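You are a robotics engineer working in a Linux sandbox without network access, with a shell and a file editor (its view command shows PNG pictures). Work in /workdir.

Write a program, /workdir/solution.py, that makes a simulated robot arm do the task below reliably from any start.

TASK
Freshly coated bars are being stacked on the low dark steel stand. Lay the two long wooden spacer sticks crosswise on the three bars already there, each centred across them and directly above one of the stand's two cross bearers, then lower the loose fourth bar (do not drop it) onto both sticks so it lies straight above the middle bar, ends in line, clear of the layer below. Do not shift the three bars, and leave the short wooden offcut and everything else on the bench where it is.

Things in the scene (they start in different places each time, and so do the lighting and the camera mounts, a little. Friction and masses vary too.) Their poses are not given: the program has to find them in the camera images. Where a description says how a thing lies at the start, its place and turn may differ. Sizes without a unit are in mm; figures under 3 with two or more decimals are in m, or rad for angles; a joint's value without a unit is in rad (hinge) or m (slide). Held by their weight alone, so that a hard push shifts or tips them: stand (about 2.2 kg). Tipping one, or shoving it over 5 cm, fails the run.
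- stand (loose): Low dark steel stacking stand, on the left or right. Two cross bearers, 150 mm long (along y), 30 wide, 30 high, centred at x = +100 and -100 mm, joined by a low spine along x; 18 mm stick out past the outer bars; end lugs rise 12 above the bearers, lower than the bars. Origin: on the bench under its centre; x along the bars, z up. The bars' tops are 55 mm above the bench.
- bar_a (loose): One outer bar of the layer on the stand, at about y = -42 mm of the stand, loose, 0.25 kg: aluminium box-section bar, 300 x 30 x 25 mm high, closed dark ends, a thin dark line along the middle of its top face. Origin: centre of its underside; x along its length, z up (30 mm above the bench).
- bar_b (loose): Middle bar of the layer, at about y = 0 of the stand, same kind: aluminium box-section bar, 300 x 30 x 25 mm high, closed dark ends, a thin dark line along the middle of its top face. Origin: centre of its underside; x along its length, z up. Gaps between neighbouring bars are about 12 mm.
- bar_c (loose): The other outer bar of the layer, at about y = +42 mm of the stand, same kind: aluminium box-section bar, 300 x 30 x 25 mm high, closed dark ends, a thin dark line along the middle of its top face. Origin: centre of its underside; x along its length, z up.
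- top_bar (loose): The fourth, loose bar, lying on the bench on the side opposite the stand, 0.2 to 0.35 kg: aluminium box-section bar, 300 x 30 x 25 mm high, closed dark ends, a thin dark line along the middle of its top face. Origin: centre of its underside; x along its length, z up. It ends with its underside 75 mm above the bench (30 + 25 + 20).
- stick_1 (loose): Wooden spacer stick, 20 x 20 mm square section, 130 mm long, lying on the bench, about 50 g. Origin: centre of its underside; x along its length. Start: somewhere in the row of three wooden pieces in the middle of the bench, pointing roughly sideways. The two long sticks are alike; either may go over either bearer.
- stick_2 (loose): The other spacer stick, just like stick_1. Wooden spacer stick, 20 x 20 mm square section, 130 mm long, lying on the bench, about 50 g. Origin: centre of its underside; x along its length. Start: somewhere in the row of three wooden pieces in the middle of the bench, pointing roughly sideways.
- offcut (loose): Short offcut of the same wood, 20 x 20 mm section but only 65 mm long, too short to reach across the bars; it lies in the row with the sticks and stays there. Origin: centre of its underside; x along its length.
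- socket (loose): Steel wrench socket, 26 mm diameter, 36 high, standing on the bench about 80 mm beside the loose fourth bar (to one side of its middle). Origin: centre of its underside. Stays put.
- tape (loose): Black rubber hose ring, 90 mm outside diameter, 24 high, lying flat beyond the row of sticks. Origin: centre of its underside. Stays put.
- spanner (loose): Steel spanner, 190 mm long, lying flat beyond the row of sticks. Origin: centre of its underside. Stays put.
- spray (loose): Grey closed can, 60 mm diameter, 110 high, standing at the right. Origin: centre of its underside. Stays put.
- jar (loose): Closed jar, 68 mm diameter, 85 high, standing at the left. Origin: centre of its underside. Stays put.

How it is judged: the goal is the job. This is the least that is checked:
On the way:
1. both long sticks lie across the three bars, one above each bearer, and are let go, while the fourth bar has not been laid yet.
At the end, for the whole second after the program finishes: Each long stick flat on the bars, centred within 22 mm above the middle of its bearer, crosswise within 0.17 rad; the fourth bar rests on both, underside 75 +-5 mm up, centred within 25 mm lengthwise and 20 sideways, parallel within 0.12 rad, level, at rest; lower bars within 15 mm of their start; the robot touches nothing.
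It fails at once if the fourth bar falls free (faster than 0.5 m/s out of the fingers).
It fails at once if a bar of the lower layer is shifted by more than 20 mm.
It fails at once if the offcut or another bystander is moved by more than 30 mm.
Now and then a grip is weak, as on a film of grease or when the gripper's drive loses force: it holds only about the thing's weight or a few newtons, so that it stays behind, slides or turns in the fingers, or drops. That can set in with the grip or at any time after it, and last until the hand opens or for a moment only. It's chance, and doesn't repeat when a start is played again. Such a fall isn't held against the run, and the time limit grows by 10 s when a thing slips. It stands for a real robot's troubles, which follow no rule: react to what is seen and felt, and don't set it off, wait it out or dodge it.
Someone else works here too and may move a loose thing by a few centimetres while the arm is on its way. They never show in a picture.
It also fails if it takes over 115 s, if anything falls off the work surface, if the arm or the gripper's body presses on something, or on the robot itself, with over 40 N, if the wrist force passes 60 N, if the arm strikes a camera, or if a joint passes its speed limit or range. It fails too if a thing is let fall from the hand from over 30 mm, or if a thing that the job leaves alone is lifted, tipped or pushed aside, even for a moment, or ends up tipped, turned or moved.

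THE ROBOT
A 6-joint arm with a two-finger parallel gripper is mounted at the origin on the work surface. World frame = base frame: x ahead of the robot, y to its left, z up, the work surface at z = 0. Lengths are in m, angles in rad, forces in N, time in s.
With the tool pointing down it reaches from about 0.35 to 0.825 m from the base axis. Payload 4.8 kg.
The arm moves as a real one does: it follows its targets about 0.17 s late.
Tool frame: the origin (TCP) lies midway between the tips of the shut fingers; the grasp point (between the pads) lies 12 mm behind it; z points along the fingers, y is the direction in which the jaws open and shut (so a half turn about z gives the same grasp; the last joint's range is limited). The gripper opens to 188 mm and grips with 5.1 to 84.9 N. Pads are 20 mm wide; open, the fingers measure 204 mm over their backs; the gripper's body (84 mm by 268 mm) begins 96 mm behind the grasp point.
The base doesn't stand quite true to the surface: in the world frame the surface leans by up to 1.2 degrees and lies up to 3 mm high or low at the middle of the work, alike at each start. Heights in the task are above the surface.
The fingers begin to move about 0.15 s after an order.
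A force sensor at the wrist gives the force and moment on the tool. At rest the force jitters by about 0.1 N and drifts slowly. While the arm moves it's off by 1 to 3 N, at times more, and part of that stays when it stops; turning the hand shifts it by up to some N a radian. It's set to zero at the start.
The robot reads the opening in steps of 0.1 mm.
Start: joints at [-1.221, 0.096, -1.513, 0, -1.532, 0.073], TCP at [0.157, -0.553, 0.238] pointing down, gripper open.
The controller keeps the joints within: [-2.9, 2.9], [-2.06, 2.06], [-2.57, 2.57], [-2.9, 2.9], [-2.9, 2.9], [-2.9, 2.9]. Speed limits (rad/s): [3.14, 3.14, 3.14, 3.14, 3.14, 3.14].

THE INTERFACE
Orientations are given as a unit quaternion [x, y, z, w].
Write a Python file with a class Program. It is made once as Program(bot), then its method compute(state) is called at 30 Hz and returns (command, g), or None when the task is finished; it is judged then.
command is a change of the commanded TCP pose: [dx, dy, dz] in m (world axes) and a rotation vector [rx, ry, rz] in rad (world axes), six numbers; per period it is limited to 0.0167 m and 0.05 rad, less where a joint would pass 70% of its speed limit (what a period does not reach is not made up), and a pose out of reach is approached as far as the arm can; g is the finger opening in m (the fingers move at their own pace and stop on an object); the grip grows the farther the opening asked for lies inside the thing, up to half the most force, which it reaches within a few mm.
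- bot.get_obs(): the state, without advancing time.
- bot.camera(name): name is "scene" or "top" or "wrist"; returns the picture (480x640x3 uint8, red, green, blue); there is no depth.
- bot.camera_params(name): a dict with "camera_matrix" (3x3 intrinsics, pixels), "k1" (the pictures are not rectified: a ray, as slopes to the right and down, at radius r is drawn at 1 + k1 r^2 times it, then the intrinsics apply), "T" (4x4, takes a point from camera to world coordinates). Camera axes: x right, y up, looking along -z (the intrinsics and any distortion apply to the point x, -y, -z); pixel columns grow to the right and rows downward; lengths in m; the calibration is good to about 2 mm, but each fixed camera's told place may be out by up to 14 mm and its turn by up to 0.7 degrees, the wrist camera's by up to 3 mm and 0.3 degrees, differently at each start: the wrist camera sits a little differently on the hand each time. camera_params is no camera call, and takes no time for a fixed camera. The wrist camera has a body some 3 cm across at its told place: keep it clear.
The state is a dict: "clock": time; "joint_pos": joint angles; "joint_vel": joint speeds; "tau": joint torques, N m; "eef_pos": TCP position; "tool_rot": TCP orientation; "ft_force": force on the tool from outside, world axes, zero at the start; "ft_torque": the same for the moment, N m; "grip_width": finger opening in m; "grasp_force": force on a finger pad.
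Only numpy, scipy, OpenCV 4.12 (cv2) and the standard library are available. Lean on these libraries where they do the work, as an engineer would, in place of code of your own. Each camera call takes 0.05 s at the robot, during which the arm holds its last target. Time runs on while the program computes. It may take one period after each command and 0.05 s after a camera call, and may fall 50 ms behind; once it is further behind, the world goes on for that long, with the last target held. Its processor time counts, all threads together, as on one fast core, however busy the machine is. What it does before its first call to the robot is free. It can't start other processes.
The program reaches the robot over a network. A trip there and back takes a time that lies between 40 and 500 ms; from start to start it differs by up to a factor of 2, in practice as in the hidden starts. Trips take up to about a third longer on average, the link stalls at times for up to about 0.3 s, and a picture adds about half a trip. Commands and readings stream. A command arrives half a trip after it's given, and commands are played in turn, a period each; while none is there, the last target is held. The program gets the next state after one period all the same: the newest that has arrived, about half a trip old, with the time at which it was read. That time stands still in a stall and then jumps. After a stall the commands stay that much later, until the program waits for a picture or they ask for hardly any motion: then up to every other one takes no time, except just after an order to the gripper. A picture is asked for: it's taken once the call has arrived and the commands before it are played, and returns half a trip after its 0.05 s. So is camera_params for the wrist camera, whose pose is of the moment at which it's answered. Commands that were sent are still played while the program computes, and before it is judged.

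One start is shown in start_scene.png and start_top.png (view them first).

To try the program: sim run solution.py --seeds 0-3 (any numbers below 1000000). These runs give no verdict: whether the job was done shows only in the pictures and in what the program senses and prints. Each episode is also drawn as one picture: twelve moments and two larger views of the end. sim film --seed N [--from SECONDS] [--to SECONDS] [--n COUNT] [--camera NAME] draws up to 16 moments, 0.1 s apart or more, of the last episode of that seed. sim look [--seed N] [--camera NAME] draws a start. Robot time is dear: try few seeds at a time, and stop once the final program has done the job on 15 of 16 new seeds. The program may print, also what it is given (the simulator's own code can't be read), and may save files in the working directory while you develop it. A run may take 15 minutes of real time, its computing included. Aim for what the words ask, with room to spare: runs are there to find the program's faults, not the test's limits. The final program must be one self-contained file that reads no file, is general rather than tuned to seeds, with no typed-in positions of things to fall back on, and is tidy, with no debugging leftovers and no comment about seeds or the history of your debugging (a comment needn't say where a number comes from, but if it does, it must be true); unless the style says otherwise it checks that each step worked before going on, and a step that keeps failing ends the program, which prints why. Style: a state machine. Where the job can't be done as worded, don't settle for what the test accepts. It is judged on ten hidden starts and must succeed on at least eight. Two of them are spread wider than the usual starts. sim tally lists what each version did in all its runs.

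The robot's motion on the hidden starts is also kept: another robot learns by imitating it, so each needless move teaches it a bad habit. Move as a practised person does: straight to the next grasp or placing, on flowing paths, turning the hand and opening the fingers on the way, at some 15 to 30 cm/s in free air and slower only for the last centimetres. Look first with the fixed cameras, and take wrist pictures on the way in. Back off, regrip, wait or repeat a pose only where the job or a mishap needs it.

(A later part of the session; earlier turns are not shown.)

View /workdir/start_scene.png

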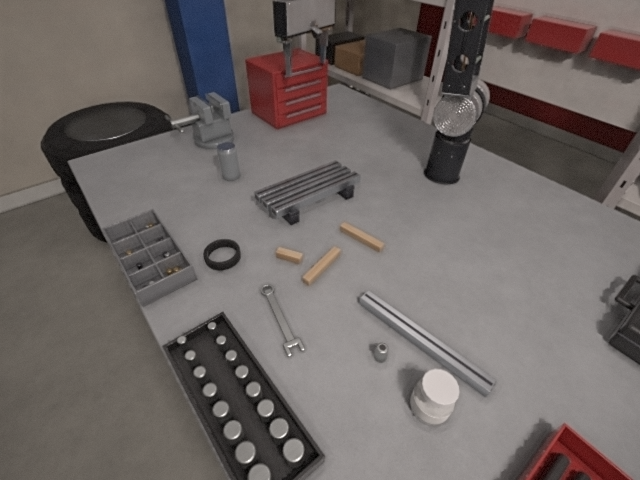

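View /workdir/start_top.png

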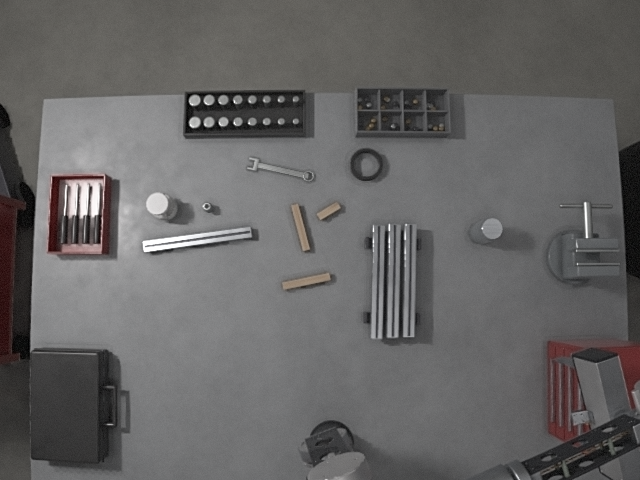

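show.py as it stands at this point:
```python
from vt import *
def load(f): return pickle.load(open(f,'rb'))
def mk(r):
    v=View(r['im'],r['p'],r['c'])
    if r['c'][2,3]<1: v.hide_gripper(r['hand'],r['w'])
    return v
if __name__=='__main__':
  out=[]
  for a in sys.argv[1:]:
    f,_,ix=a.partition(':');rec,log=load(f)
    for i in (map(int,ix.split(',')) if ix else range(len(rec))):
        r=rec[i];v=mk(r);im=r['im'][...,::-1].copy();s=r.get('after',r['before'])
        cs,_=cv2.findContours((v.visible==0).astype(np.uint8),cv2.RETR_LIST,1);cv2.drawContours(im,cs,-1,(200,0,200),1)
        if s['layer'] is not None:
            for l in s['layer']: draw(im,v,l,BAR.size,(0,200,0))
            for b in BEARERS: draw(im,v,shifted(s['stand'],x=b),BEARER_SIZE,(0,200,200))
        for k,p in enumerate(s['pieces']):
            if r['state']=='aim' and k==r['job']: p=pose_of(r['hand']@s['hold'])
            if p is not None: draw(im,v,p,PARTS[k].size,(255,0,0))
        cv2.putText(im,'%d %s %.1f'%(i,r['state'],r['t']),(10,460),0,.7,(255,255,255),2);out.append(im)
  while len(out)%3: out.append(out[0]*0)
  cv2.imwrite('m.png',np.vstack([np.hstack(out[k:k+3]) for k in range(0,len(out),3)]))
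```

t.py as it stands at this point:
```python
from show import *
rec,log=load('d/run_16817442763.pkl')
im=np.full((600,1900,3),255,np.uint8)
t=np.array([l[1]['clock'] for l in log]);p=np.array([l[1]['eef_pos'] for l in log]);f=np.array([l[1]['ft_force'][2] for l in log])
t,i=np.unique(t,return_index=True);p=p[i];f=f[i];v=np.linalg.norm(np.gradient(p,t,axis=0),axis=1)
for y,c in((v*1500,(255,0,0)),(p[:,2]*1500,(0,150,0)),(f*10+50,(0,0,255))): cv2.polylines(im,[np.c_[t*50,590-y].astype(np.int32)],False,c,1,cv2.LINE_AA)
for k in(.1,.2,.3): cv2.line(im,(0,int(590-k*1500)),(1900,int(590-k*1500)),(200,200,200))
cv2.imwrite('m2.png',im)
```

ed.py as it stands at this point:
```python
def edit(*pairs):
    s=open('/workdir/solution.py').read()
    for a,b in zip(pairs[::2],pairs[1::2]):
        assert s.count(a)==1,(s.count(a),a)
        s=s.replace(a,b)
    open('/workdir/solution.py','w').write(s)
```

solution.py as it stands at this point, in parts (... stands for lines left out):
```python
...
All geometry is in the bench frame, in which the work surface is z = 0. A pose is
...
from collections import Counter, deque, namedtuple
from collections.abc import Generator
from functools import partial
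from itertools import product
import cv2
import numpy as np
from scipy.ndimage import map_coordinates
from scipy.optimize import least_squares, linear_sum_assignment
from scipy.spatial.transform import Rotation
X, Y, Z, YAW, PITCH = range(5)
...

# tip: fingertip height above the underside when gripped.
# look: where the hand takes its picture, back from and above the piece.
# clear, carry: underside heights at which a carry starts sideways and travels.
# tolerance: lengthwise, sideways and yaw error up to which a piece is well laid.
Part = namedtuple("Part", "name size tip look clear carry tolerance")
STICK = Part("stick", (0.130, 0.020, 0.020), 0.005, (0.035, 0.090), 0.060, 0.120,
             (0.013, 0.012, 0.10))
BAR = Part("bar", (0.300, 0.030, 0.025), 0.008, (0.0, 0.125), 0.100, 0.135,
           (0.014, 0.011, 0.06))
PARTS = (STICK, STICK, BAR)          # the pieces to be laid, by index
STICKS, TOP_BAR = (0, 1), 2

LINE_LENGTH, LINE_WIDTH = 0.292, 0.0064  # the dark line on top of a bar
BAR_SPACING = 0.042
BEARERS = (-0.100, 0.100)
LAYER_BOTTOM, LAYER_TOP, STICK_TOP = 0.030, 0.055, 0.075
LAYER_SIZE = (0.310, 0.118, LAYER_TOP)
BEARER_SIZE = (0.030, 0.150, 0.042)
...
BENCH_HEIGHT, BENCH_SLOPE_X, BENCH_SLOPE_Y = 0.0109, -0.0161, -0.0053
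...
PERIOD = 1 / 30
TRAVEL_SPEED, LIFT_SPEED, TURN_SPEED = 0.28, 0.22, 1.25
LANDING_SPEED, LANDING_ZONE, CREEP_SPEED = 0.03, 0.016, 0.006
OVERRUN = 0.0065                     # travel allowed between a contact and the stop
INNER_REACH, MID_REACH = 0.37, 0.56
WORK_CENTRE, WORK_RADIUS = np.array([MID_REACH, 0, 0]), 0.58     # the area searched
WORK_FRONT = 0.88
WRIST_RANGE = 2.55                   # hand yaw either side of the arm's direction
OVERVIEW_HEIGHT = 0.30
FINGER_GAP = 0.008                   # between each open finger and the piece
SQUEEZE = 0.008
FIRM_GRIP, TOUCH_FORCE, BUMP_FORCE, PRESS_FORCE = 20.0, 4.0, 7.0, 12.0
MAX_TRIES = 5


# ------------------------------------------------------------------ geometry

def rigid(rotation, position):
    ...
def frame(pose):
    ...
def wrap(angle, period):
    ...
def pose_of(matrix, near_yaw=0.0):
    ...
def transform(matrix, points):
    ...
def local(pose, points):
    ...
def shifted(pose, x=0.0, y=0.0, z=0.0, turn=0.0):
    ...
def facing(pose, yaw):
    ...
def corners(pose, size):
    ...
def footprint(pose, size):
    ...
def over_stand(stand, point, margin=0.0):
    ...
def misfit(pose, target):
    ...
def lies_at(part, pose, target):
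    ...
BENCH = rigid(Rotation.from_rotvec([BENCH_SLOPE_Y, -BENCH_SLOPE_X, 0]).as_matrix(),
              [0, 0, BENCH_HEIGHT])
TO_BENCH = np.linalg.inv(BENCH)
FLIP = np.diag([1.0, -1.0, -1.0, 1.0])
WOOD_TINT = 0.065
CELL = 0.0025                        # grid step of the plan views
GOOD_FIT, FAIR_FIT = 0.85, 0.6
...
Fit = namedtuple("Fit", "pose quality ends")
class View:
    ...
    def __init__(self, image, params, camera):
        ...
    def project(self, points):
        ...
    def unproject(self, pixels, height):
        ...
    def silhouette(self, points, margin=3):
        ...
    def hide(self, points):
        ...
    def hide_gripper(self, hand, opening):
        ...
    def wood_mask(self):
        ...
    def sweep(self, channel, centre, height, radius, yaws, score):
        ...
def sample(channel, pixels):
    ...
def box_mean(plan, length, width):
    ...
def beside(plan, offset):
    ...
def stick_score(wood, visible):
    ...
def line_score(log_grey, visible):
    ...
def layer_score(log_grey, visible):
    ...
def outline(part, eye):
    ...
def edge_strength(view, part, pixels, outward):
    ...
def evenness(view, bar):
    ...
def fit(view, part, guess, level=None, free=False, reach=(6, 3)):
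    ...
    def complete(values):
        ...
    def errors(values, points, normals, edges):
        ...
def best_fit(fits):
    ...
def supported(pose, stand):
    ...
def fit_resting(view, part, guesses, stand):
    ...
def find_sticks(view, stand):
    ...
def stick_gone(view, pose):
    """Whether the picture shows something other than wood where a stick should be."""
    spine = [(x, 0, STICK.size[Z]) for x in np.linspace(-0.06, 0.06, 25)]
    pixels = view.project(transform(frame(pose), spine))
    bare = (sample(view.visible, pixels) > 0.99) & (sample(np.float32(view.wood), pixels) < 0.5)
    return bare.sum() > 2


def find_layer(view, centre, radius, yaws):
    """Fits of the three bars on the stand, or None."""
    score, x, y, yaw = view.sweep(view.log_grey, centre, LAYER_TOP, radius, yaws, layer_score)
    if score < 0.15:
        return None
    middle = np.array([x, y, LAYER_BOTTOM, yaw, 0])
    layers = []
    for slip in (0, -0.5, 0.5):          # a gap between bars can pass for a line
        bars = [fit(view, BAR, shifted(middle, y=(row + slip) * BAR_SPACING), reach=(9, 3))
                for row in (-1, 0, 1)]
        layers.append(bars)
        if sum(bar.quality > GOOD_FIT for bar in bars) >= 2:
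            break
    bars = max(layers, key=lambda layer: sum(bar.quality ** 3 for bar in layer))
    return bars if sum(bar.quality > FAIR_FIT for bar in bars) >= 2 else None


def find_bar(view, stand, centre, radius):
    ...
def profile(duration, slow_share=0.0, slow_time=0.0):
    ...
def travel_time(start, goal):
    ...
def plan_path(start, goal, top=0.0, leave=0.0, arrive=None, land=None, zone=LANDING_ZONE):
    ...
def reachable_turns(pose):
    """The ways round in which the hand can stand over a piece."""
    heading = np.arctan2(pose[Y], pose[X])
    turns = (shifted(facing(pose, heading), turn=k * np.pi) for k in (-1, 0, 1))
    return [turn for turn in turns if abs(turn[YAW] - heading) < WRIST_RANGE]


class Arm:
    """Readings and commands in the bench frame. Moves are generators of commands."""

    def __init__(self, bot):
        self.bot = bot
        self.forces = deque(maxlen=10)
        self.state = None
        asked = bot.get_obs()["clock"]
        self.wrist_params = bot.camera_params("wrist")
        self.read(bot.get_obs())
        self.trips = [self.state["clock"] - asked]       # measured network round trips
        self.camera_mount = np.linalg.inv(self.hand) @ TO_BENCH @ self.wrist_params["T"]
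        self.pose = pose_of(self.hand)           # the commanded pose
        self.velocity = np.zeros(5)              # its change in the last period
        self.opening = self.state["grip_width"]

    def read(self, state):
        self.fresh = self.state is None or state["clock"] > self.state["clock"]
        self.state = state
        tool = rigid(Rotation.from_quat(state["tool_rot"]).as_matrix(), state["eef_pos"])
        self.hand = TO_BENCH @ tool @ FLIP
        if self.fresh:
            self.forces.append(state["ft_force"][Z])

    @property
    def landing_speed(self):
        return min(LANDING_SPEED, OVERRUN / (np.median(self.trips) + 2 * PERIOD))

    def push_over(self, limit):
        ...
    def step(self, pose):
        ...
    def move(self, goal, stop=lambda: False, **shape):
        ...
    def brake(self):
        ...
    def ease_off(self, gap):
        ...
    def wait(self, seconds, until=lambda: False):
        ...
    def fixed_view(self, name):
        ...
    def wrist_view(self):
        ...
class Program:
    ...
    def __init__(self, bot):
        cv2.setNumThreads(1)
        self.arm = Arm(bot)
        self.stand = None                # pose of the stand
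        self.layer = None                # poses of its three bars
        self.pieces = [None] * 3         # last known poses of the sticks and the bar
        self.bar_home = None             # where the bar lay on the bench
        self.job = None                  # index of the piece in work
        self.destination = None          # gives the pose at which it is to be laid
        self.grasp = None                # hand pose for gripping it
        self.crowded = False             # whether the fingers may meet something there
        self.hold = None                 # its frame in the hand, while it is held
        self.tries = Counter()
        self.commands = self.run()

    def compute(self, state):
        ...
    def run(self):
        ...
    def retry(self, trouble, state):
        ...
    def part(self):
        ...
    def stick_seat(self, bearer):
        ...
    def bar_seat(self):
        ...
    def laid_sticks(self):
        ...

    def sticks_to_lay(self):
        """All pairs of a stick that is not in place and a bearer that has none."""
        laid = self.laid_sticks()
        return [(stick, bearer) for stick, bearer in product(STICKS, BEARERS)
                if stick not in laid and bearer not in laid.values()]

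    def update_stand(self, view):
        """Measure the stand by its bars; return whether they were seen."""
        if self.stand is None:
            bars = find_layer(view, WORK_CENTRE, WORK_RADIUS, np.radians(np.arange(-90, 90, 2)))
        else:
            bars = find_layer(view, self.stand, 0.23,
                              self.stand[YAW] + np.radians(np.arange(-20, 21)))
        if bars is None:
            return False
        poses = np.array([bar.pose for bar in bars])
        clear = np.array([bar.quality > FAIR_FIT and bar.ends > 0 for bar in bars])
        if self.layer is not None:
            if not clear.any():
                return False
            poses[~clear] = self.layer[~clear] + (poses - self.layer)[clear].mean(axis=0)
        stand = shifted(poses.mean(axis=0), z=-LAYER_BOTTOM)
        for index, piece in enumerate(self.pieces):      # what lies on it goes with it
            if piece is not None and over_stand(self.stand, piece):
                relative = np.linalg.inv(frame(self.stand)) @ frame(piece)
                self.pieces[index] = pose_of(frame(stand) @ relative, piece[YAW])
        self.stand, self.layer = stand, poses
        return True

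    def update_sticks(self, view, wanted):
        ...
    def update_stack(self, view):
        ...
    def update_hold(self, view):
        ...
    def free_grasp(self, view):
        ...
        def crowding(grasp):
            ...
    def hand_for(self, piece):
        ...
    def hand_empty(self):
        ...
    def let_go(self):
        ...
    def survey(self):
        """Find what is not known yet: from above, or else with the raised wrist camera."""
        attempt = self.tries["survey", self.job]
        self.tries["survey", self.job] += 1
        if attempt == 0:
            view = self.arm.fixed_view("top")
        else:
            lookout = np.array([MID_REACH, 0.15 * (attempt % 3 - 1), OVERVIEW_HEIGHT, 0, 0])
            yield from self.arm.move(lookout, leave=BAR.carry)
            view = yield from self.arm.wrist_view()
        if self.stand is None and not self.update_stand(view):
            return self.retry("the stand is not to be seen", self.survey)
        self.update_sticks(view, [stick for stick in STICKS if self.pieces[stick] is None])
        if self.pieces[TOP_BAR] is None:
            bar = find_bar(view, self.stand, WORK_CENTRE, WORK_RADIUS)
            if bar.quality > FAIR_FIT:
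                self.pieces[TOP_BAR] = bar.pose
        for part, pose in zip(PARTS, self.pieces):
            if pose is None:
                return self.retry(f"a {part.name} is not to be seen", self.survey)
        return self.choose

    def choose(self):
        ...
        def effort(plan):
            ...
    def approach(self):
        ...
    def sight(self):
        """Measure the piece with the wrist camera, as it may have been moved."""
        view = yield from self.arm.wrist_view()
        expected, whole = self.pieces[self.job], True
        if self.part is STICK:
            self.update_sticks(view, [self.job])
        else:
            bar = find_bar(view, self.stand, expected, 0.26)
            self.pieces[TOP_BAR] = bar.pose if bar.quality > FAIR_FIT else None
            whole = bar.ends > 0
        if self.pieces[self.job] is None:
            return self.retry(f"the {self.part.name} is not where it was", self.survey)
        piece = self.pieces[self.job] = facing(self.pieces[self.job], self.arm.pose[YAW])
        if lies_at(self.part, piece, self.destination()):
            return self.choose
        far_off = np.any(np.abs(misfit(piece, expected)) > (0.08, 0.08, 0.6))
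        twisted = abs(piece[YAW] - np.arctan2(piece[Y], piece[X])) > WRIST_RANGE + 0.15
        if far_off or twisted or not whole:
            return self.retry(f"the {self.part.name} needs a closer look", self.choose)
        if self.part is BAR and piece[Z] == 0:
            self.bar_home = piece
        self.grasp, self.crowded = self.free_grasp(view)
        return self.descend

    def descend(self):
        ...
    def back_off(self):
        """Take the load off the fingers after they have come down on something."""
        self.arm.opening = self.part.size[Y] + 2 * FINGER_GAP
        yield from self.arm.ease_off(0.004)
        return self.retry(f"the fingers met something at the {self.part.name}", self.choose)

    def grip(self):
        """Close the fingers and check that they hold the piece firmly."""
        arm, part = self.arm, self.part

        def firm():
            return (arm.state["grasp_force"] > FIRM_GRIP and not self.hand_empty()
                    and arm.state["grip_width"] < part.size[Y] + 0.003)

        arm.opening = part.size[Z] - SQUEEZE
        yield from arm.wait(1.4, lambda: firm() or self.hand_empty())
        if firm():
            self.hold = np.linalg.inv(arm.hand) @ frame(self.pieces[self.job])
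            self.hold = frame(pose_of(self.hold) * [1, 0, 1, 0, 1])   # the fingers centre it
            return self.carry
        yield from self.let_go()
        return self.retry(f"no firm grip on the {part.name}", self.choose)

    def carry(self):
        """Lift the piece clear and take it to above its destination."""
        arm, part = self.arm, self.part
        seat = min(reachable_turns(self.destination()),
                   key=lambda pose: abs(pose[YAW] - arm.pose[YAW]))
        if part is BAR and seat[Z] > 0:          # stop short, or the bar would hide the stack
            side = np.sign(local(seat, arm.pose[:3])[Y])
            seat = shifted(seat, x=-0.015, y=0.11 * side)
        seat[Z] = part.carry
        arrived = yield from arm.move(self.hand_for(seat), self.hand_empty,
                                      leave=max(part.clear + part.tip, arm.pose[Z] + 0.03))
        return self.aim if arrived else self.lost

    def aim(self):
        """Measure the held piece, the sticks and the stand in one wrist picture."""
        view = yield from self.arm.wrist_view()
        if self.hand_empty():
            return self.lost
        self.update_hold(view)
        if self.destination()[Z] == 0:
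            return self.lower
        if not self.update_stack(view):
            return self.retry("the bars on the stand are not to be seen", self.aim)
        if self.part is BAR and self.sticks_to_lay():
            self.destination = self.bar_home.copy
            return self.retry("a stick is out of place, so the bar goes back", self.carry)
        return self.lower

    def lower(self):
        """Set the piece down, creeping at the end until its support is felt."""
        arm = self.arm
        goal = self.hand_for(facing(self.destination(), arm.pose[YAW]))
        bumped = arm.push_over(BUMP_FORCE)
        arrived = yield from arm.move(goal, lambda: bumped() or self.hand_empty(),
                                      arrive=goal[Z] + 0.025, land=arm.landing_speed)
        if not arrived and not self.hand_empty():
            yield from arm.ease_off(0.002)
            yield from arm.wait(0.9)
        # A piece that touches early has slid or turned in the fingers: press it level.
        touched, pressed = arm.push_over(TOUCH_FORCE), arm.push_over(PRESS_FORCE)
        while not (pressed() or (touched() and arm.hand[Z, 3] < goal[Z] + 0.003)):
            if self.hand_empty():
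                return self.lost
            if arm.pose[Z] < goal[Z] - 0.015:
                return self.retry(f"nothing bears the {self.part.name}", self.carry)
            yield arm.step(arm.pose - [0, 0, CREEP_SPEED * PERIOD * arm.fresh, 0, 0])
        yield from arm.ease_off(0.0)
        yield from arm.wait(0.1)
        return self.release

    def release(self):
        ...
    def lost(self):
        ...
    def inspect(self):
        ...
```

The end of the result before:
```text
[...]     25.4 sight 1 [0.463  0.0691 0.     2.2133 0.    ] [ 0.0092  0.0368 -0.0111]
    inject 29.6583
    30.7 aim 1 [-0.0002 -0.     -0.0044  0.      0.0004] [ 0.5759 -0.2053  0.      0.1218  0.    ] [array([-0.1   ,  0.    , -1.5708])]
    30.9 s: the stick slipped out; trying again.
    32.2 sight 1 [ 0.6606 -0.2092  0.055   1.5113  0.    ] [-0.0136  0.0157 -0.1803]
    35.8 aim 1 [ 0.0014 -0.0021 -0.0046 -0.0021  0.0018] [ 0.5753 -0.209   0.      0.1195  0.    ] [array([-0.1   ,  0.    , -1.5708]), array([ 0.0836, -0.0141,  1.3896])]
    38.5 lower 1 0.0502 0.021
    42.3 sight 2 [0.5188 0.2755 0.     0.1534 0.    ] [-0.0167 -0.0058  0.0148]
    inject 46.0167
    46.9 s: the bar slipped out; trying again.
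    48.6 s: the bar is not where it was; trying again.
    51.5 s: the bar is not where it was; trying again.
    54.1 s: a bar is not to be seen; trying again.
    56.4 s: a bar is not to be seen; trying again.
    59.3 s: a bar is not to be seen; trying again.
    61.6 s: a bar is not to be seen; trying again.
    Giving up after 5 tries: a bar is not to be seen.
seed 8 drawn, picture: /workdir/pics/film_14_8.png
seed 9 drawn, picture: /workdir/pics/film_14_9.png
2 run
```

```bash
cd /workdir; python3 show.py d/run_16973641799.pkl:2,3,4 d/run_16973723352.pkl:2,3,9,10,12,13,14,15,16
cat > t.py <<'E'
from show import *
for f,a,b in(('d/run_16973641799.pkl',17.3,19.3),('d/run_16973723352.pkl',36.6,38.8)):
  rec,log=load(f)
  for n,st,p,c,dt in log[::2]:
    if a<st['clock']<b: print(n,round(st['clock'],2),p[2].round(4),hand(st)[2,3].round(4),round(st['grip_width'],4),round(st['grasp_force'],1),st['ft_force'].round(1),st['ft_torque'].round(2))
E
python3 t.py
```

View /workdir/m.png

```text
lower 17.37 0.12 0.1234 0.0197 42.5 [ 0.6  1.6 -2. ] [0.08 0.01 0.  ]
lower 17.43 0.1127 0.1234 0.0197 42.4 [ 0.6  1.5 -1.9] [ 0.07 -0.   -0.  ]
lower 17.5 0.1012 0.1234 0.0197 42.4 [ 0.4  1.3 -1.9] [ 0.09  0.02 -0.02]
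lower 17.57 0.0888 0.1234 0.0197 42.4 [ 0.4  1.5 -1.9] [ 0.09  0.01 -0.  ]
lower 17.63 0.0795 0.1231 0.0197 42.5 [ 0.3  1.2 -1.5] [0.07 0.01 0.  ]
lower 17.7 0.0742 0.1221 0.0197 42.4 [ 0.3  1.8 -1.6] [0.05 0.03 0.  ]
lower 17.77 0.0717 0.1197 0.0197 42.4 [0.7 2.5 0.4] [ 0.07  0.02 -0.01]
lower 17.83 0.07 0.1118 0.0197 42.4 [ 1.2  2.8 -1.6] [ 0.09 -0.    0.02]
lower 17.9 0.0684 0.1011 0.0197 42.4 [-1.7  1.7 -2.2] [0.06 0.03 0.  ]
lower 17.97 0.0668 0.0909 0.0197 42.4 [ 1.2  0.9 -2.5] [ 0.09  0.01 -0.01]
lower 18.03 0.0652 0.0828 0.0197 42.4 [ 0.5  1.8 -2.3] [0.07 0.01 0.01]
lower 18.1 0.0635 0.0773 0.0197 42.4 [ 0.4  1.6 -2. ] [ 0.07  0.03 -0.01]
lower 18.17 0.062 0.0738 0.0197 42.4 [ 0.8  1.3 -1.7] [0.08 0.01 0.01]
lower 18.23 0.0606 0.0713 0.0197 42.4 [ 0.9  1.1 -2. ] [ 0.07 -0.01  0.01]
lower 18.3 0.0597 0.0692 0.0197 42.5 [ 1.   1.5 -1.7] [0.08 0.01 0.01]
lower 18.37 0.0593 0.0673 0.0197 42.4 [ 0.5  1.6 -1.6] [ 0.07 -0.   -0.  ]
lower 18.43 0.0593 0.0655 0.0197 42.5 [ 0.8  1.  -2.2] [ 0.08  0.01 -0.01]
lower 18.5 0.0591 0.0638 0.0197 42.4 [ 0.5  1.5 -1.6] [0.07 0.01 0.  ]
lower 18.57 0.0587 0.0628 0.0197 42.5 [0.6 0.8 5.2] [0.18 0.07 0.01]
lower 18.63 0.0583 0.0628 0.0197 42.5 [0.4 1.3 8.9] [ 0.22  0.13 -0.  ]
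lower 18.7 0.0627 0.0627 0.0197 42.5 [ 0.2  1.5 11.2] [ 0.29  0.18 -0.01]
lower 18.77 0.0627 0.0627 0.0197 42.5 [ 0.1  1.5 12.3] [ 0.3  0.2 -0. ]
release 18.83 0.0627 0.0627 0.0197 42.5 [-0.3  1.4 13.4] [ 0.24  0.29 -0.01]
release 18.9 0.0627 0.0627 0.0197 42.5 [-0.9  1.1 15.2] [0.17 0.43 0.  ]
release 18.97 0.0627 0.0627 0.0197 42.5 [-1.3  0.8 16.5] [0.11 0.54 0.  ]
release 19.03 0.0627 0.0627 0.0197 42.5 [-1.3  0.8 16.4] [ 0.11  0.54 -0.  ]
release 19.1 0.0627 0.0627 0.0197 42.5 [-0.   2.  14.8] [ 0.38  0.2  -0.01]
release 19.17 0.0627 0.0627 0.0197 42.5 [ 0.   1.9 14.8] [ 0.38  0.2  -0.02]
approach 19.23 0.0628 0.0605 0.0249 0.0 [ 0.3  2.5 -6.3] [ 0.12  0.03 -0.01]
lower 36.64 0.0663 0.082 0.0199 19.7 [-1.8  0.8 -4.1] [ 0.15 -0.01 -0.  ]
lower 36.71 0.0649 0.0767 0.0199 19.7 [-1.1  0.3 -3.4] [ 0.08 -0.   -0.02]
lower 36.77 0.0635 0.0735 0.0199 19.7 [-0.7  0.4 -2.5] [ 0.07 -0.   -0.01]
lower 36.84 0.0621 0.0715 0.0199 19.7 [-0.9  0.3 -2. ] [ 0.09 -0.01 -0.  ]
lower 36.91 0.0609 0.0698 0.0199 19.7 [-0.5  0.2 -2. ] [ 0.05  0.01 -0.01]
lower 36.98 0.0601 0.0682 0.0199 19.7 [-0.8  0.4 -1.9] [ 0.08 -0.   -0.01]
lower 37.04 0.0597 0.0667 0.0199 19.7 [-0.9  0.2 -2. ] [ 0.04 -0.   -0.02]
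lower 37.11 0.0596 0.0652 0.0199 19.7 [-1.1  0.8 -2. ] [ 0.08  0.   -0.01]
lower 37.17 0.0594 0.0637 0.0199 19.7 [-1.2  0.3 -1.8] [ 0.04  0.   -0.01]
lower 37.24 0.059 0.0623 0.0199 19.7 [-1.1  0.4 -2. ] [ 0.08 -0.01 -0.02]
lower 37.31 0.0586 0.061 0.0199 19.7 [-0.8  0.6 -2. ] [ 0.04  0.01 -0.02]
lower 37.38 0.0582 0.06 0.0199 19.7 [-1.   0.5 -2. ] [ 0.07 -0.   -0.01]
lower 37.44 0.0578 0.0596 0.0199 19.7 [-1.   0.5 -1.3] [ 0.07  0.03 -0.02]
lower 37.51 0.0574 0.0596 0.0199 19.7 [-0.9  0.4 -0.2] [ 0.11  0.02 -0.01]
lower 37.58 0.057 0.0595 0.0199 19.7 [-1.1  0.6  0.2] [ 0.1   0.02 -0.01]
lower 37.64 0.0566 0.059 0.0199 19.7 [-1.   0.4 -0. ] [ 0.07  0.03 -0.01]
lower 37.71 0.0562 0.0585 0.0199 19.7 [-0.8  0.6  0.2] [ 0.07  0.03 -0.01]
lower 37.77 0.0558 0.058 0.0199 19.7 [-1.3  0.2 -0.1] [-0.01  0.06 -0.01]
lower 37.84 0.0554 0.0575 0.0199 19.7 [-0.8  0.1 -0.2] [ 0.    0.05 -0.02]
lower 37.91 0.055 0.057 0.0199 19.7 [-1.1  0.3  0.1] [ 0.03  0.03 -0.01]
lower 37.98 0.0546 0.0566 0.0199 19.7 [-0.7  0.   0.2] [ 0.04  0.04 -0.02]
lower 38.04 0.0542 0.0562 0.0199 19.7 [-0.8  0.1 -0. ] [ 0.04  0.03 -0.02]
lower 38.11 0.0538 0.0557 0.0199 19.7 [-1.1 -0.   0.1] [ 0.04  0.04 -0.02]
lower 38.17 0.0534 0.0553 0.0199 19.7 [-1.1  0.6 -0.1] [ 0.06  0.03 -0.01]
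lower 38.24 0.053 0.0549 0.0199 19.7 [-1.   0.4 -0. ] [ 0.07  0.05 -0.01]
lower 38.31 0.0526 0.0549 0.0199 19.9 [-1.   0.4  1.9] [ 0.08  0.01 -0.02]
lower 38.38 0.0548 0.0548 0.0199 19.9 [-1.1  0.5  3. ] [ 0.11  0.01 -0.01]
lower 38.44 0.0548 0.0548 0.0199 20.1 [-1.   0.6  4.4] [ 0.13 -0.01 -0.03]
release 38.51 0.0548 0.0548 0.0199 20.1 [-1.   0.6  6.1] [ 0.15 -0.01 -0.02]
release 38.58 0.0548 0.0548 0.02 20.0 [-1.   0.8  7.1] [ 0.17 -0.02 -0.02]
release 38.64 0.0548 0.0548 0.02 20.0 [-1.1  0.8  8.2] [ 0.2  -0.04 -0.01]
release 38.71 0.0548 0.0548 0.02 19.8 [-1.   0.8  8.4] [ 0.19 -0.03 -0.02]
release 38.77 0.0548 0.0548 0.02 19.7 [-1.   0.8  8.4] [ 0.17 -0.04 -0.02]
```

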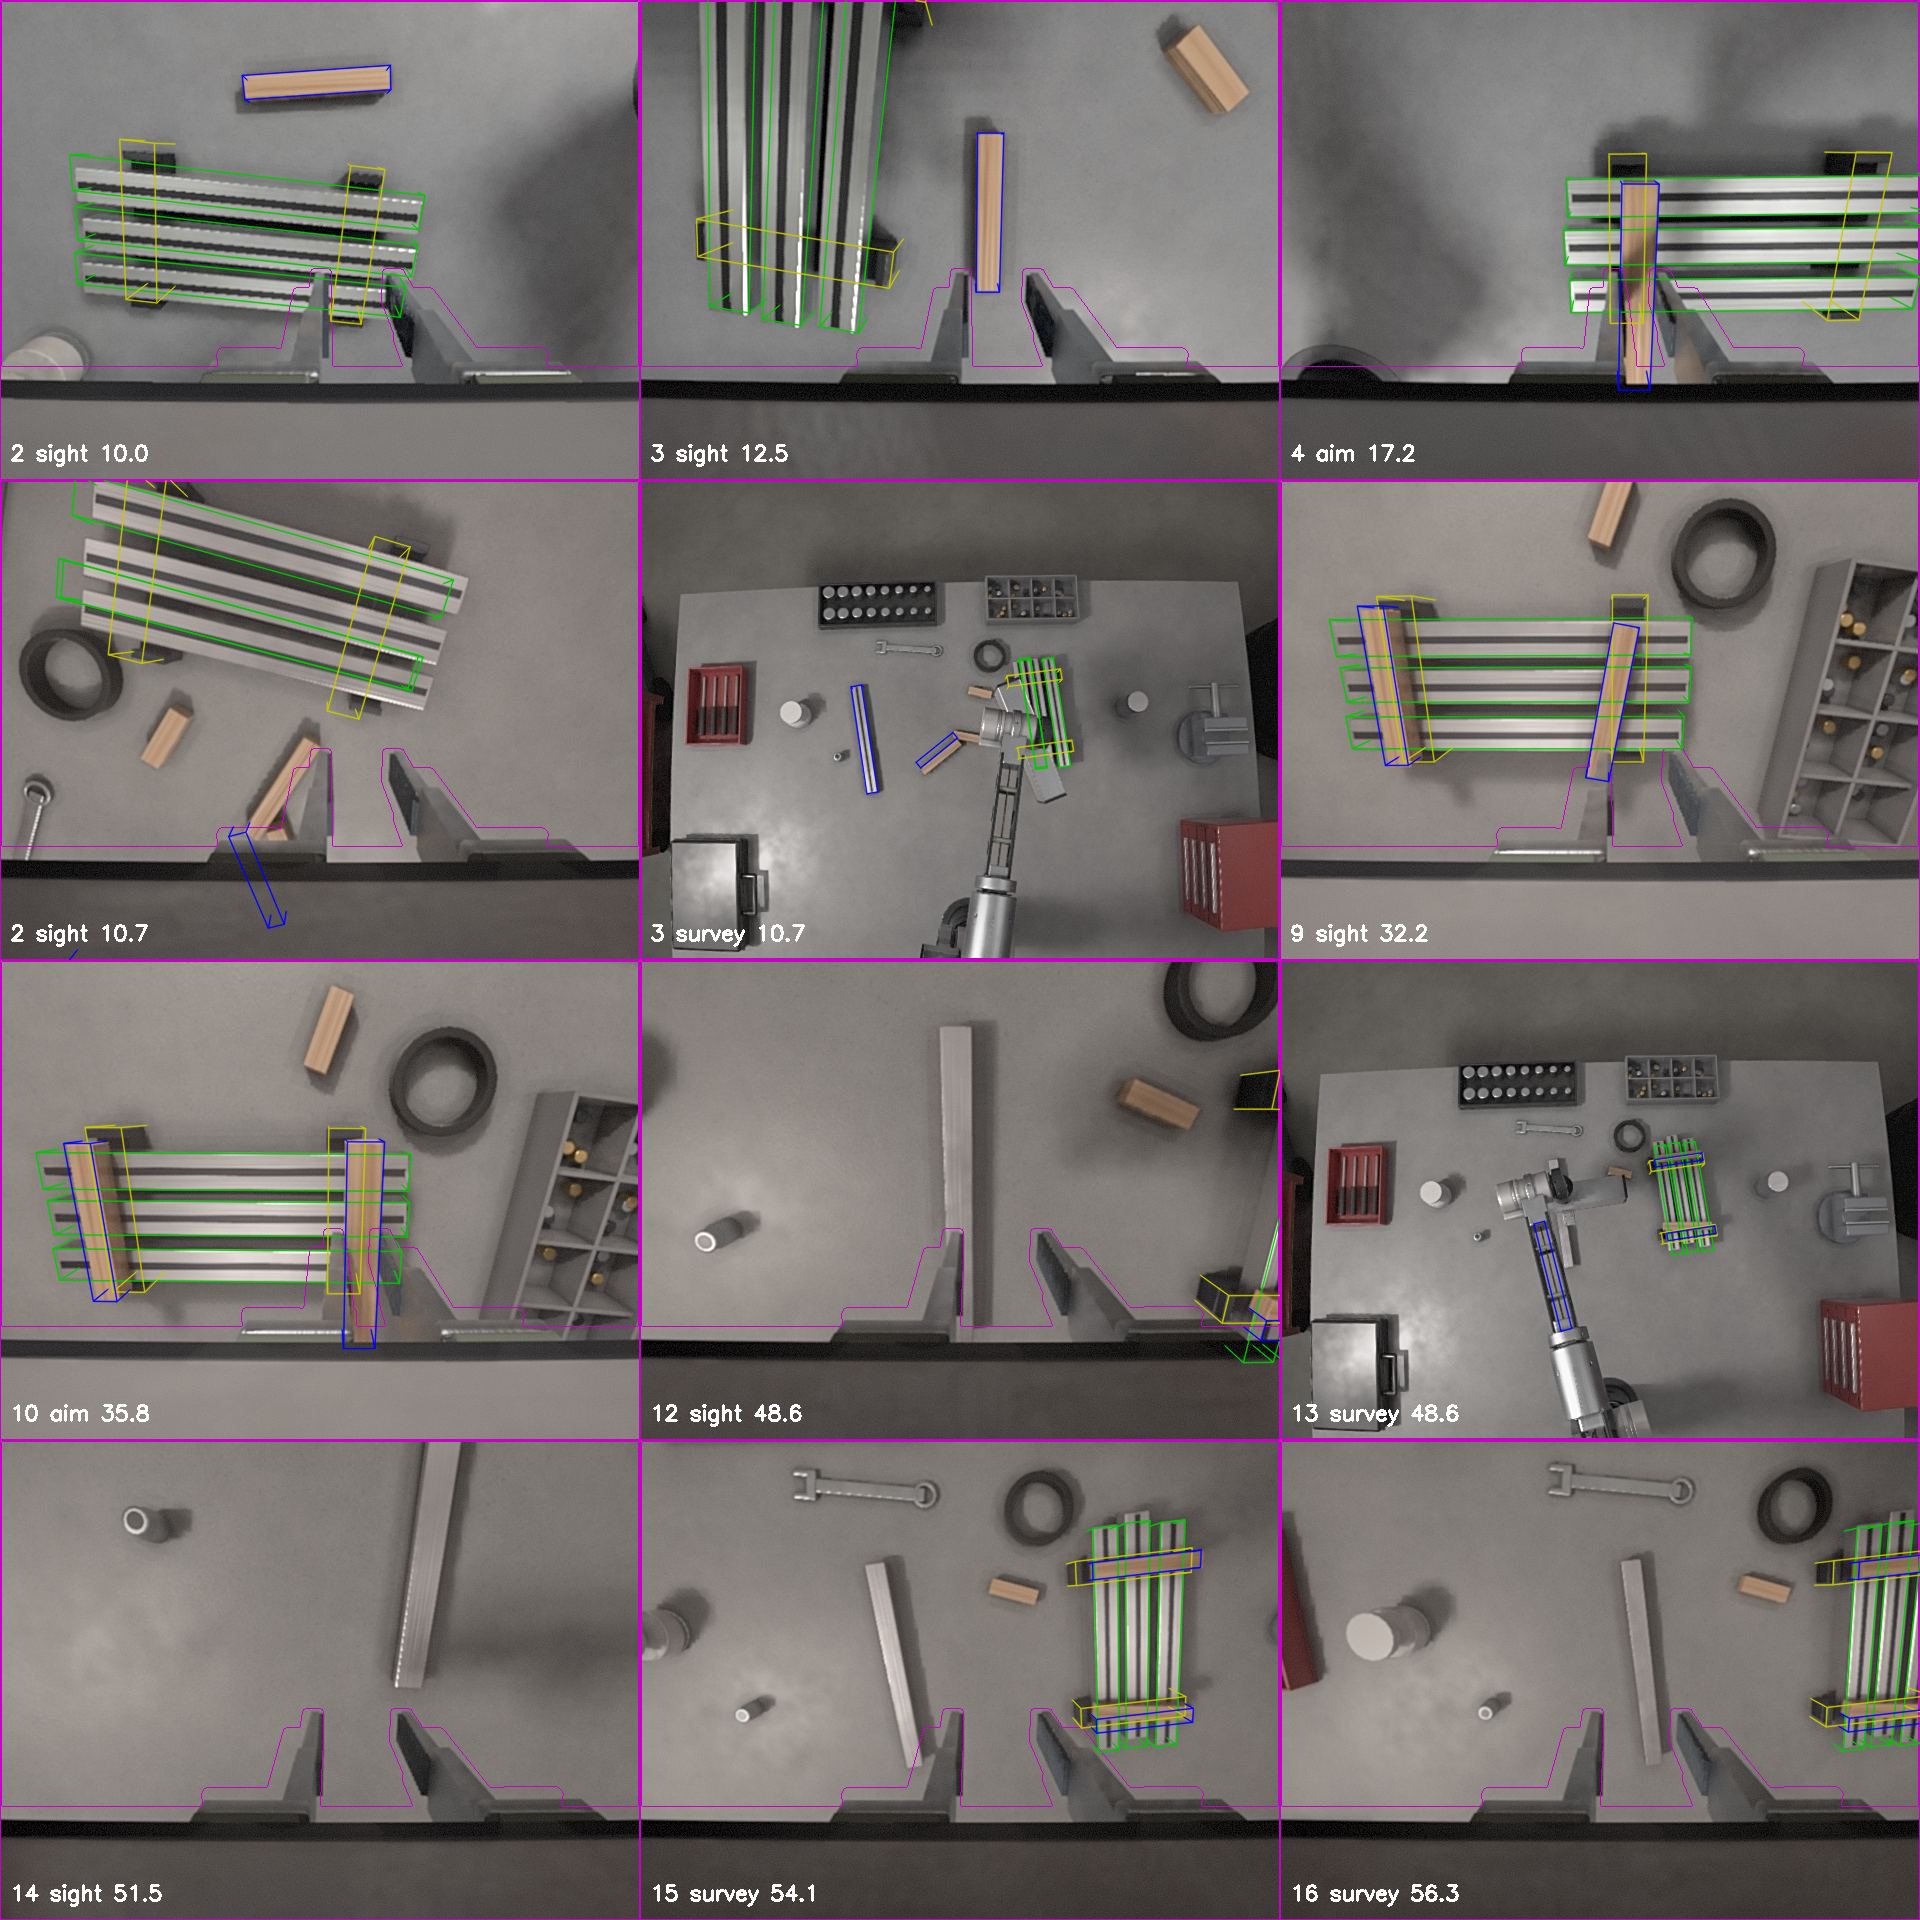

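```bash
cd /workdir; python3 - <<'E'
from ed import edit
s=open('solution.py').read()
def between(a,b): i=s.index(a); return s[i:s.index(b,i)]
edit("(0.013, 0.012, 0.10)","(0.008, 0.007, 0.07)","(0.014, 0.011, 0.06)","(0.012, 0.009, 0.05)",
'''    layers = []
''','''    reach = 0.0075 * view.intrinsics[0, 0] / (view.camera[Z, 3] - LAYER_TOP), 2
    layers = []
''',"BAR_SPACING), reach=(9, 3))","BAR_SPACING), reach=reach)",
'''    bare = (sample(view.visible, pixels) > 0.99) &''','''    in_plain_view = cv2.erode(view.visible, np.ones((7, 7), np.uint8))
    bare = (sample(in_plain_view, pixels) > 0.99) &''',
between('        """Find what is not known yet','            yield from self.arm.move(lookout'),
'''        """Find what is not known: first with the top camera, later from the raised wrist."""
        self.surveys += 1
        if self.surveys == 1:
            view = self.arm.fixed_view("top")
        else:
            side = (0.0, 0.18, -0.18)[(self.surveys - 2) % 3]
            lookout = np.array([MID_REACH - 0.08, side, OVERVIEW_HEIGHT, 0, 0])
''',
"        self.tries = Counter()\n","        self.surveys = 0\n        self.tries = Counter()\n",
'''        piece = self.pieces[self.job] = facing(self.pieces[self.job], self.arm.pose[YAW])
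''','''        piece = facing(self.pieces[self.job], self.arm.pose[YAW])
        if over_stand(self.stand, piece):        # judge it against the stand in the same picture
            view.hide(corners(piece, self.part.size))
            self.update_stack(view)
        self.pieces[self.job] = piece
''',
"        if lies_at(self.part, piece, self.destination()):\n","        if lies_at(self.part, piece, self.destination()) or self.seat_unready():\n",
"        if self.part is BAR and self.sticks_to_lay():\n","        if self.seat_unready():\n",
"    def update_stand(",'''    def seat_unready(self):
        """Whether the bar is bound for the stack although a stick is out of place."""
        return self.destination == self.bar_seat and bool(self.sticks_to_lay())

    def update_stand(''',
"PRESS_FORCE = 20.0,","PRESS_FORCE = 30.0,",
between("        def firm():","    def carry("),
'''        def closed_on_piece():
            return abs(arm.state["grip_width"] - part.size[Y]) < 0.002

        arm.opening = part.size[Z] - SQUEEZE
        yield from arm.wait(1.4, lambda: (closed_on_piece() and arm.firm) or self.hand_empty())
        if closed_on_piece() and arm.firm:
            seen = pose_of(np.linalg.inv(arm.hand) @ frame(self.pieces[self.job]))
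            self.hold = frame(seen * [1, 0, 1, 0, 1])        # the fingers centre and square it
            return self.carry
        remedy = self.grip if closed_on_piece() else self.choose
        yield from self.let_go()
        return self.retry(f"no firm grip on the {part.name}", remedy)

''',
"    @property\n    def landing_speed",'''    @property
    def firm(self):
        return self.state["grasp_force"] > FIRM_GRIP

    @property
    def landing_speed''',
between("        # A piece that touches early","            if self.hand_empty():"),
'''        touched, pressed = arm.push_over(TOUCH_FORCE), arm.push_over(PRESS_FORCE)

        def seated():
            height = arm.hand[Z, 3] - goal[Z]
            if height > 0.003:                   # it has slid or turned: press it level
                return pressed()
            return touched() or (height < -0.001 and not arm.firm)   # a weak grip gives way

        while not seated():
''',
"        self.arm.opening = self.part.size[Y] + 2 * FINGER_GAP\n        yield from self.arm.ease_off","        yield from self.arm.ease_off",
'''            if pose is None:
                return self.retry(f"a {part.name} is not to be seen", self.survey)
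''','''            if pose is None:
                hint = " lying line up" if part is BAR else ""
                return self.retry(f"no free {part.name} is to be seen{hint}", self.survey)
''')
E
python3 vt.py 0 48 | cut -c1-22 | paste - - - - - -
cat > t.py <<'E'
from show import *
import glob
rec,log=load('d/run_16973641799.pkl');print([(round(l[1]['clock'],2),round(l[1]['grasp_force'])) for l in log if 14<l[1]['clock']<17.3 and l[0] in('carry','aim') and l[1]['grasp_force']<40])
for f in sorted(glob.glob('d/run_16*')):
  rec,log=load(f);o=[]
  for r in rec:
    v=mk(r);a=r.get('after')
    if not a: continue
    if r['state']=='sight' and a['pieces'][r['job']] is not None: o.append('s%.2f'%fit(v,PARTS[r['job']],a['pieces'][r['job']]).quality)
    if r['state'] in('aim','inspect'):
      p=pose_of(r['hand']@a['hold']) if r['state']=='aim' else a['pieces'][2]
      q=fit(v,PARTS[r['job']],p).quality;v.hide(corners(p,PARTS[r['job']].size))
      v.visible[cv2.dilate(v.wood_mask(),np.ones((7,7),np.uint8))>0]=0
      L=find_layer(v,a['stand'],.23,a['stand'][3]+np.radians(np.arange(-20,21)))
      o.append(r['state'][0]+'%.2f'%q+str(L and np.round([l.quality for l in L],2)))
  print(*o)
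E
python3 t.py
(cat solution.py devtail.py inject.py; echo "TRIG=(.05,.10,.125)") > devi.py; sim run devi.py --seeds 10,11
```

```text
0 [0.98 0.98 0.98] [ar	1 [0.9  0.88 0.87] [ar	2 [0.93 0.94 0.95] [ar	3 [0.95 0.97 0.98] [ar	4 [0.89 0.92 0.89] [ar	5 [0.94 0.93 0.92] [ar
6 [0.97 0.94 0.94] [ar	7 [0.98 0.97 0.97] [ar	8 [0.97 0.97 0.98] [ar	9 [0.93 0.88 0.9 ] [ar	10 [0.94 0.9  0.94] [a	11 [0.89 0.87 0.88] [a
12 [0.93 0.95 0.89] [a	13 [0.95 0.88 0.87] [a	14 [0.96 0.91 0.95] [a	15 [0.88 0.89 0.87] [a	16 [0.96 0.95 0.94] [a	17 [0.98 0.98 0.98] [a
18 [0.9  0.91 0.93] [a	19 [0.87 0.91 0.92] [a	20 [0.87 0.92 0.88] [a	21 [0.97 0.97 0.98] [a	22 [0.98 0.97 0.98] [a	23 [0.92 0.9  0.89] [a
24 [0.95 0.95 0.95] [a	25 [0.88 0.87 0.86] [a	26 [0.83 0.87 0.87] [a	27 [0.87 0.92 0.91] [a	28 [0.86 0.87 0.89] [a	29 [0.97 0.94 0.95] [a
30 [0.99 0.96 0.87] [a	31 [0.88 0.88 0.89] [a	32 [0.98 0.98 0.98] [a	33 [0.97 0.98 0.94] [a	34 [0.91 0.87 0.87] [a	35 [0.99 0.98 0.98] [a
36 [0.98 0.97 0.97] [a	37 [0.97 0.96 0.96] [a	38 [0.96 0.96 0.93] [a	39 [0.84 0.89 0.84] [a	40 [0.91 0.91 0.94] [a	41 [0.98 0.98 0.98] [a
42 [0.99 0.98 0.98] [a	43 [0.97 0.98 0.97] [a	44 [0.93 0.93 0.94] [a	45 [0.98 0.98 0.97] [a	46 [0.93 0.91 0.94] [a	47 [0.97 0.98 0.96] [a
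[(16.25, 24), (16.28, 8), (16.32, 4)]
s0.99 a0.96[0.97 0.95 0.95] s0.92 a0.97[0.95 0.91 0.95] s0.95 a0.98[0.98 0.98 0.94] i0.98[0.89 0.   0.98]
s0.88 a0.95[0.98 0.98 0.97] s0.86 a0.96[0.97 0.86 0.85] s0.99 a0.98[0.99 0.98 0.92] i0.95[0.96 0.   0.95]
s0.98 a0.96[0.96 0.92 0.93] s0.95 a0.97[0.95 0.99 0.98] s0.97 s0.97 a0.99[0.74 0.98 0.99] i0.98[0.95 0.   0.97]
s0.94 a0.98[0.98 0.98 0.94] s0.94 a0.97[0.96 0.91 0.94] s0.98 a0.98[0.98 0.97 0.91] i0.97[0.76 0.   0.98]
s0.99 s0.90 s0.95 a0.95[0.93 0.96 0.97] s0.91 a0.00[0.98 0.97 0.93] s0.94 s0.97 s0.97 a0.98[0.98 0.96 0.96] i0.97[0.96 0.   0.95]
s0.94 s0.92 a0.97[0.98 0.97 0.98] s0.96 a0.00[0.98 0.96 0.93] s0.95 a0.96[0.97 0.98 0.98] s0.98
seed 10: ran (55.37 s, 1.23 s of it while the program computed)
  peaks (forces smoothed over 0.04 s; joint_speed as a share of its limit): {'wrist_N': 8.81, 'joint_speed': 0.29}
  printed:
    d/run_17268272681.pkl
    5.0 sight 1 [ 0.6389 -0.0108  0.     -1.1069 -0.    ] [0.0024 0.0029 0.0186]
    7.7 s: the stick slipped out; trying again.
    8.6 sight 1 [ 0.6342 -0.0113  0.     -1.1084 -0.    ] [ 0.0009  0.0011 -0.0002]
    inject 12.0917
    13.1 aim 1 [-0.0014  0.     -0.0046  0.      0.0022] [ 0.6037  0.3203  0.     -0.1483  0.    ] []
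    13.4 s: the stick slipped out; trying again.
    14.6 sight 1 [ 0.7007  0.2741  0.055  -1.7045 -0.    ] [0.033  0.0036 0.0118]
    17.8 aim 1 [ 0.0017  0.0016 -0.0047  0.0077 -0.0009] [ 0.6049  0.3167  0.     -0.1327  0.    ] [array([ 0.1007, -0.0309,  1.5675])]
    19.6 lower 1 0.0525 0.03
    22.7 sight 0 [ 0.5543 -0.072   0.     -2.0875 -0.    ] [-0.0004  0.0053  0.0151]
    inject 26.3167
    27.1 s: the stick slipped out; trying again.
    28.2 sight 0 [ 0.5175  0.1924  0.     -2.3353 -0.    ] [ 0.075   0.0195 -0.5785]
    32.8 aim 0 [ 0.0019  0.0015 -0.0047  0.0039  0.0002] [ 0.6028  0.3196  0.     -0.1302  0.    ] [array([ 0.1   , -0.    , -1.5708])]
    34.5 lower 0 0.0551 0.03
    38.6 sight 2 [ 0.5587 -0.3361  0.     -1.6707 -0.    ] [0.0025 0.0059 0.0184]
    inject 43.5333
    44.4 aim 2 [ 0.0009  0.     -0.008   0.     -0.0009] [ 0.6028  0.3196  0.     -0.1302  0.    ] [array([-0.1   , -0.    , -1.5708]), array([ 0.1   , -0.    , -1.5708])]
    44.6 s: the bar slipped out; trying again.
    45.5 sight 2 [ 0.5748  0.2275  0.     -0.1173 -0.    ] [-0.0005  0.0139  0.0135]
    49.4 aim 2 [ 0.0002  0.0009 -0.0075 -0.001  -0.0007] [ 0.5999  0.319   0.     -0.1294  0.    ] [array([-0.1   ,  0.    , -1.5708]), array([ 0.1   ,  0.    , -1.5708])]
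    51.7 lower 2 0.075 0.03
    Done: both sticks are in place and the bar is off by -2.0 mm lengthwise, 2.5 mm sideways and 0.009 rad.
seed 11: ran (57.23 s, 1.16 s of it while the program computed)
  peaks (forces smoothed over 0.04 s; joint_speed as a share of its limit): {'wrist_N': 10.51, 'joint_speed': 0.42}
  printed:
    d/run_17268247157.pkl
    4.7 sight 1 [0.4596 0.0425 0.     0.0452 0.    ] [ 0.0136 -0.001   0.008 ]
    inject 8.3
    9.0 s: the stick slipped out; trying again.
    10.4 s: the stick needs a closer look; trying again.
    10.4 sight 1 [0.4227 0.1311 0.     1.4555 0.    ] [-0.1601 -0.0134  0.1856]
    12.2 sight 1 [0.4208 0.1311 0.     1.4492 0.    ] [-0.0002  0.0019 -0.0063]
    16.4 aim 1 [-0.0009 -0.0015 -0.004   0.0026  0.0007] [ 0.377   0.3311  0.     -0.1776  0.    ] []
    18.2 lower 1 0.0552 0.027
    21.8 sight 0 [ 0.5928 -0.0992  0.     -0.7413 -0.    ] [0.0082 0.0088 0.0094]
    inject 25.9167
    26.6 s: the stick slipped out; trying again.
    28.4 s: the stick needs a closer look; trying again.
    28.4 sight 0 [ 0.3289  0.2288  0.     -0.0733 -0.    ] [-0.0387 -0.0081 -1.0665]
    30.5 sight 0 [ 0.3241  0.2298  0.     -0.0749 -0.    ] [-0.0049  0.0007 -0.0016]
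    35.3 aim 0 [ 0.0005 -0.0014 -0.0045  0.0018 -0.0008] [ 0.3762  0.3328  0.     -0.1759  0.    ] [array([ 0.1   ,  0.    , -1.5708])]
    37.2 lower 0 0.0551 0.027
    41.0 sight 2 [ 0.403  -0.1541  0.     -0.8332 -0.    ] [0.0067 0.0099 0.0072]
    inject 45.4083
    46.3 aim 2 [-0.0001 -0.     -0.0078  0.     -0.0001] [ 0.3762  0.3328  0.     -0.1759  0.    ] [array([-0.1   ,  0.    , -1.5708]), array([ 0.1   ,  0.    , -1.5708])]
    46.5 s: the bar slipped out; trying again.
    47.4 sight 2 [ 0.335   0.2436  0.     -0.2032 -0.    ] [-0.0082  0.0151 -0.031 ]
    51.3 aim 2 [-0.     -0.0018 -0.0077  0.0007  0.0006] [ 0.371   0.3314  0.     -0.1765  0.    ] [array([-0.1   ,  0.    , -1.5708]), array([ 0.1   ,  0.    , -1.5708])]
    53.7 lower 2 0.0751 0.027
    Done: both sticks are in place and the bar is off by -0.8 mm lengthwise, 0.0 mm sideways and 0.003 rad.
seed 10 drawn, picture: /workdir/pics/film_16_10.png
seed 11 drawn, picture: /workdir/pics/film_16_11.png
2 run
```

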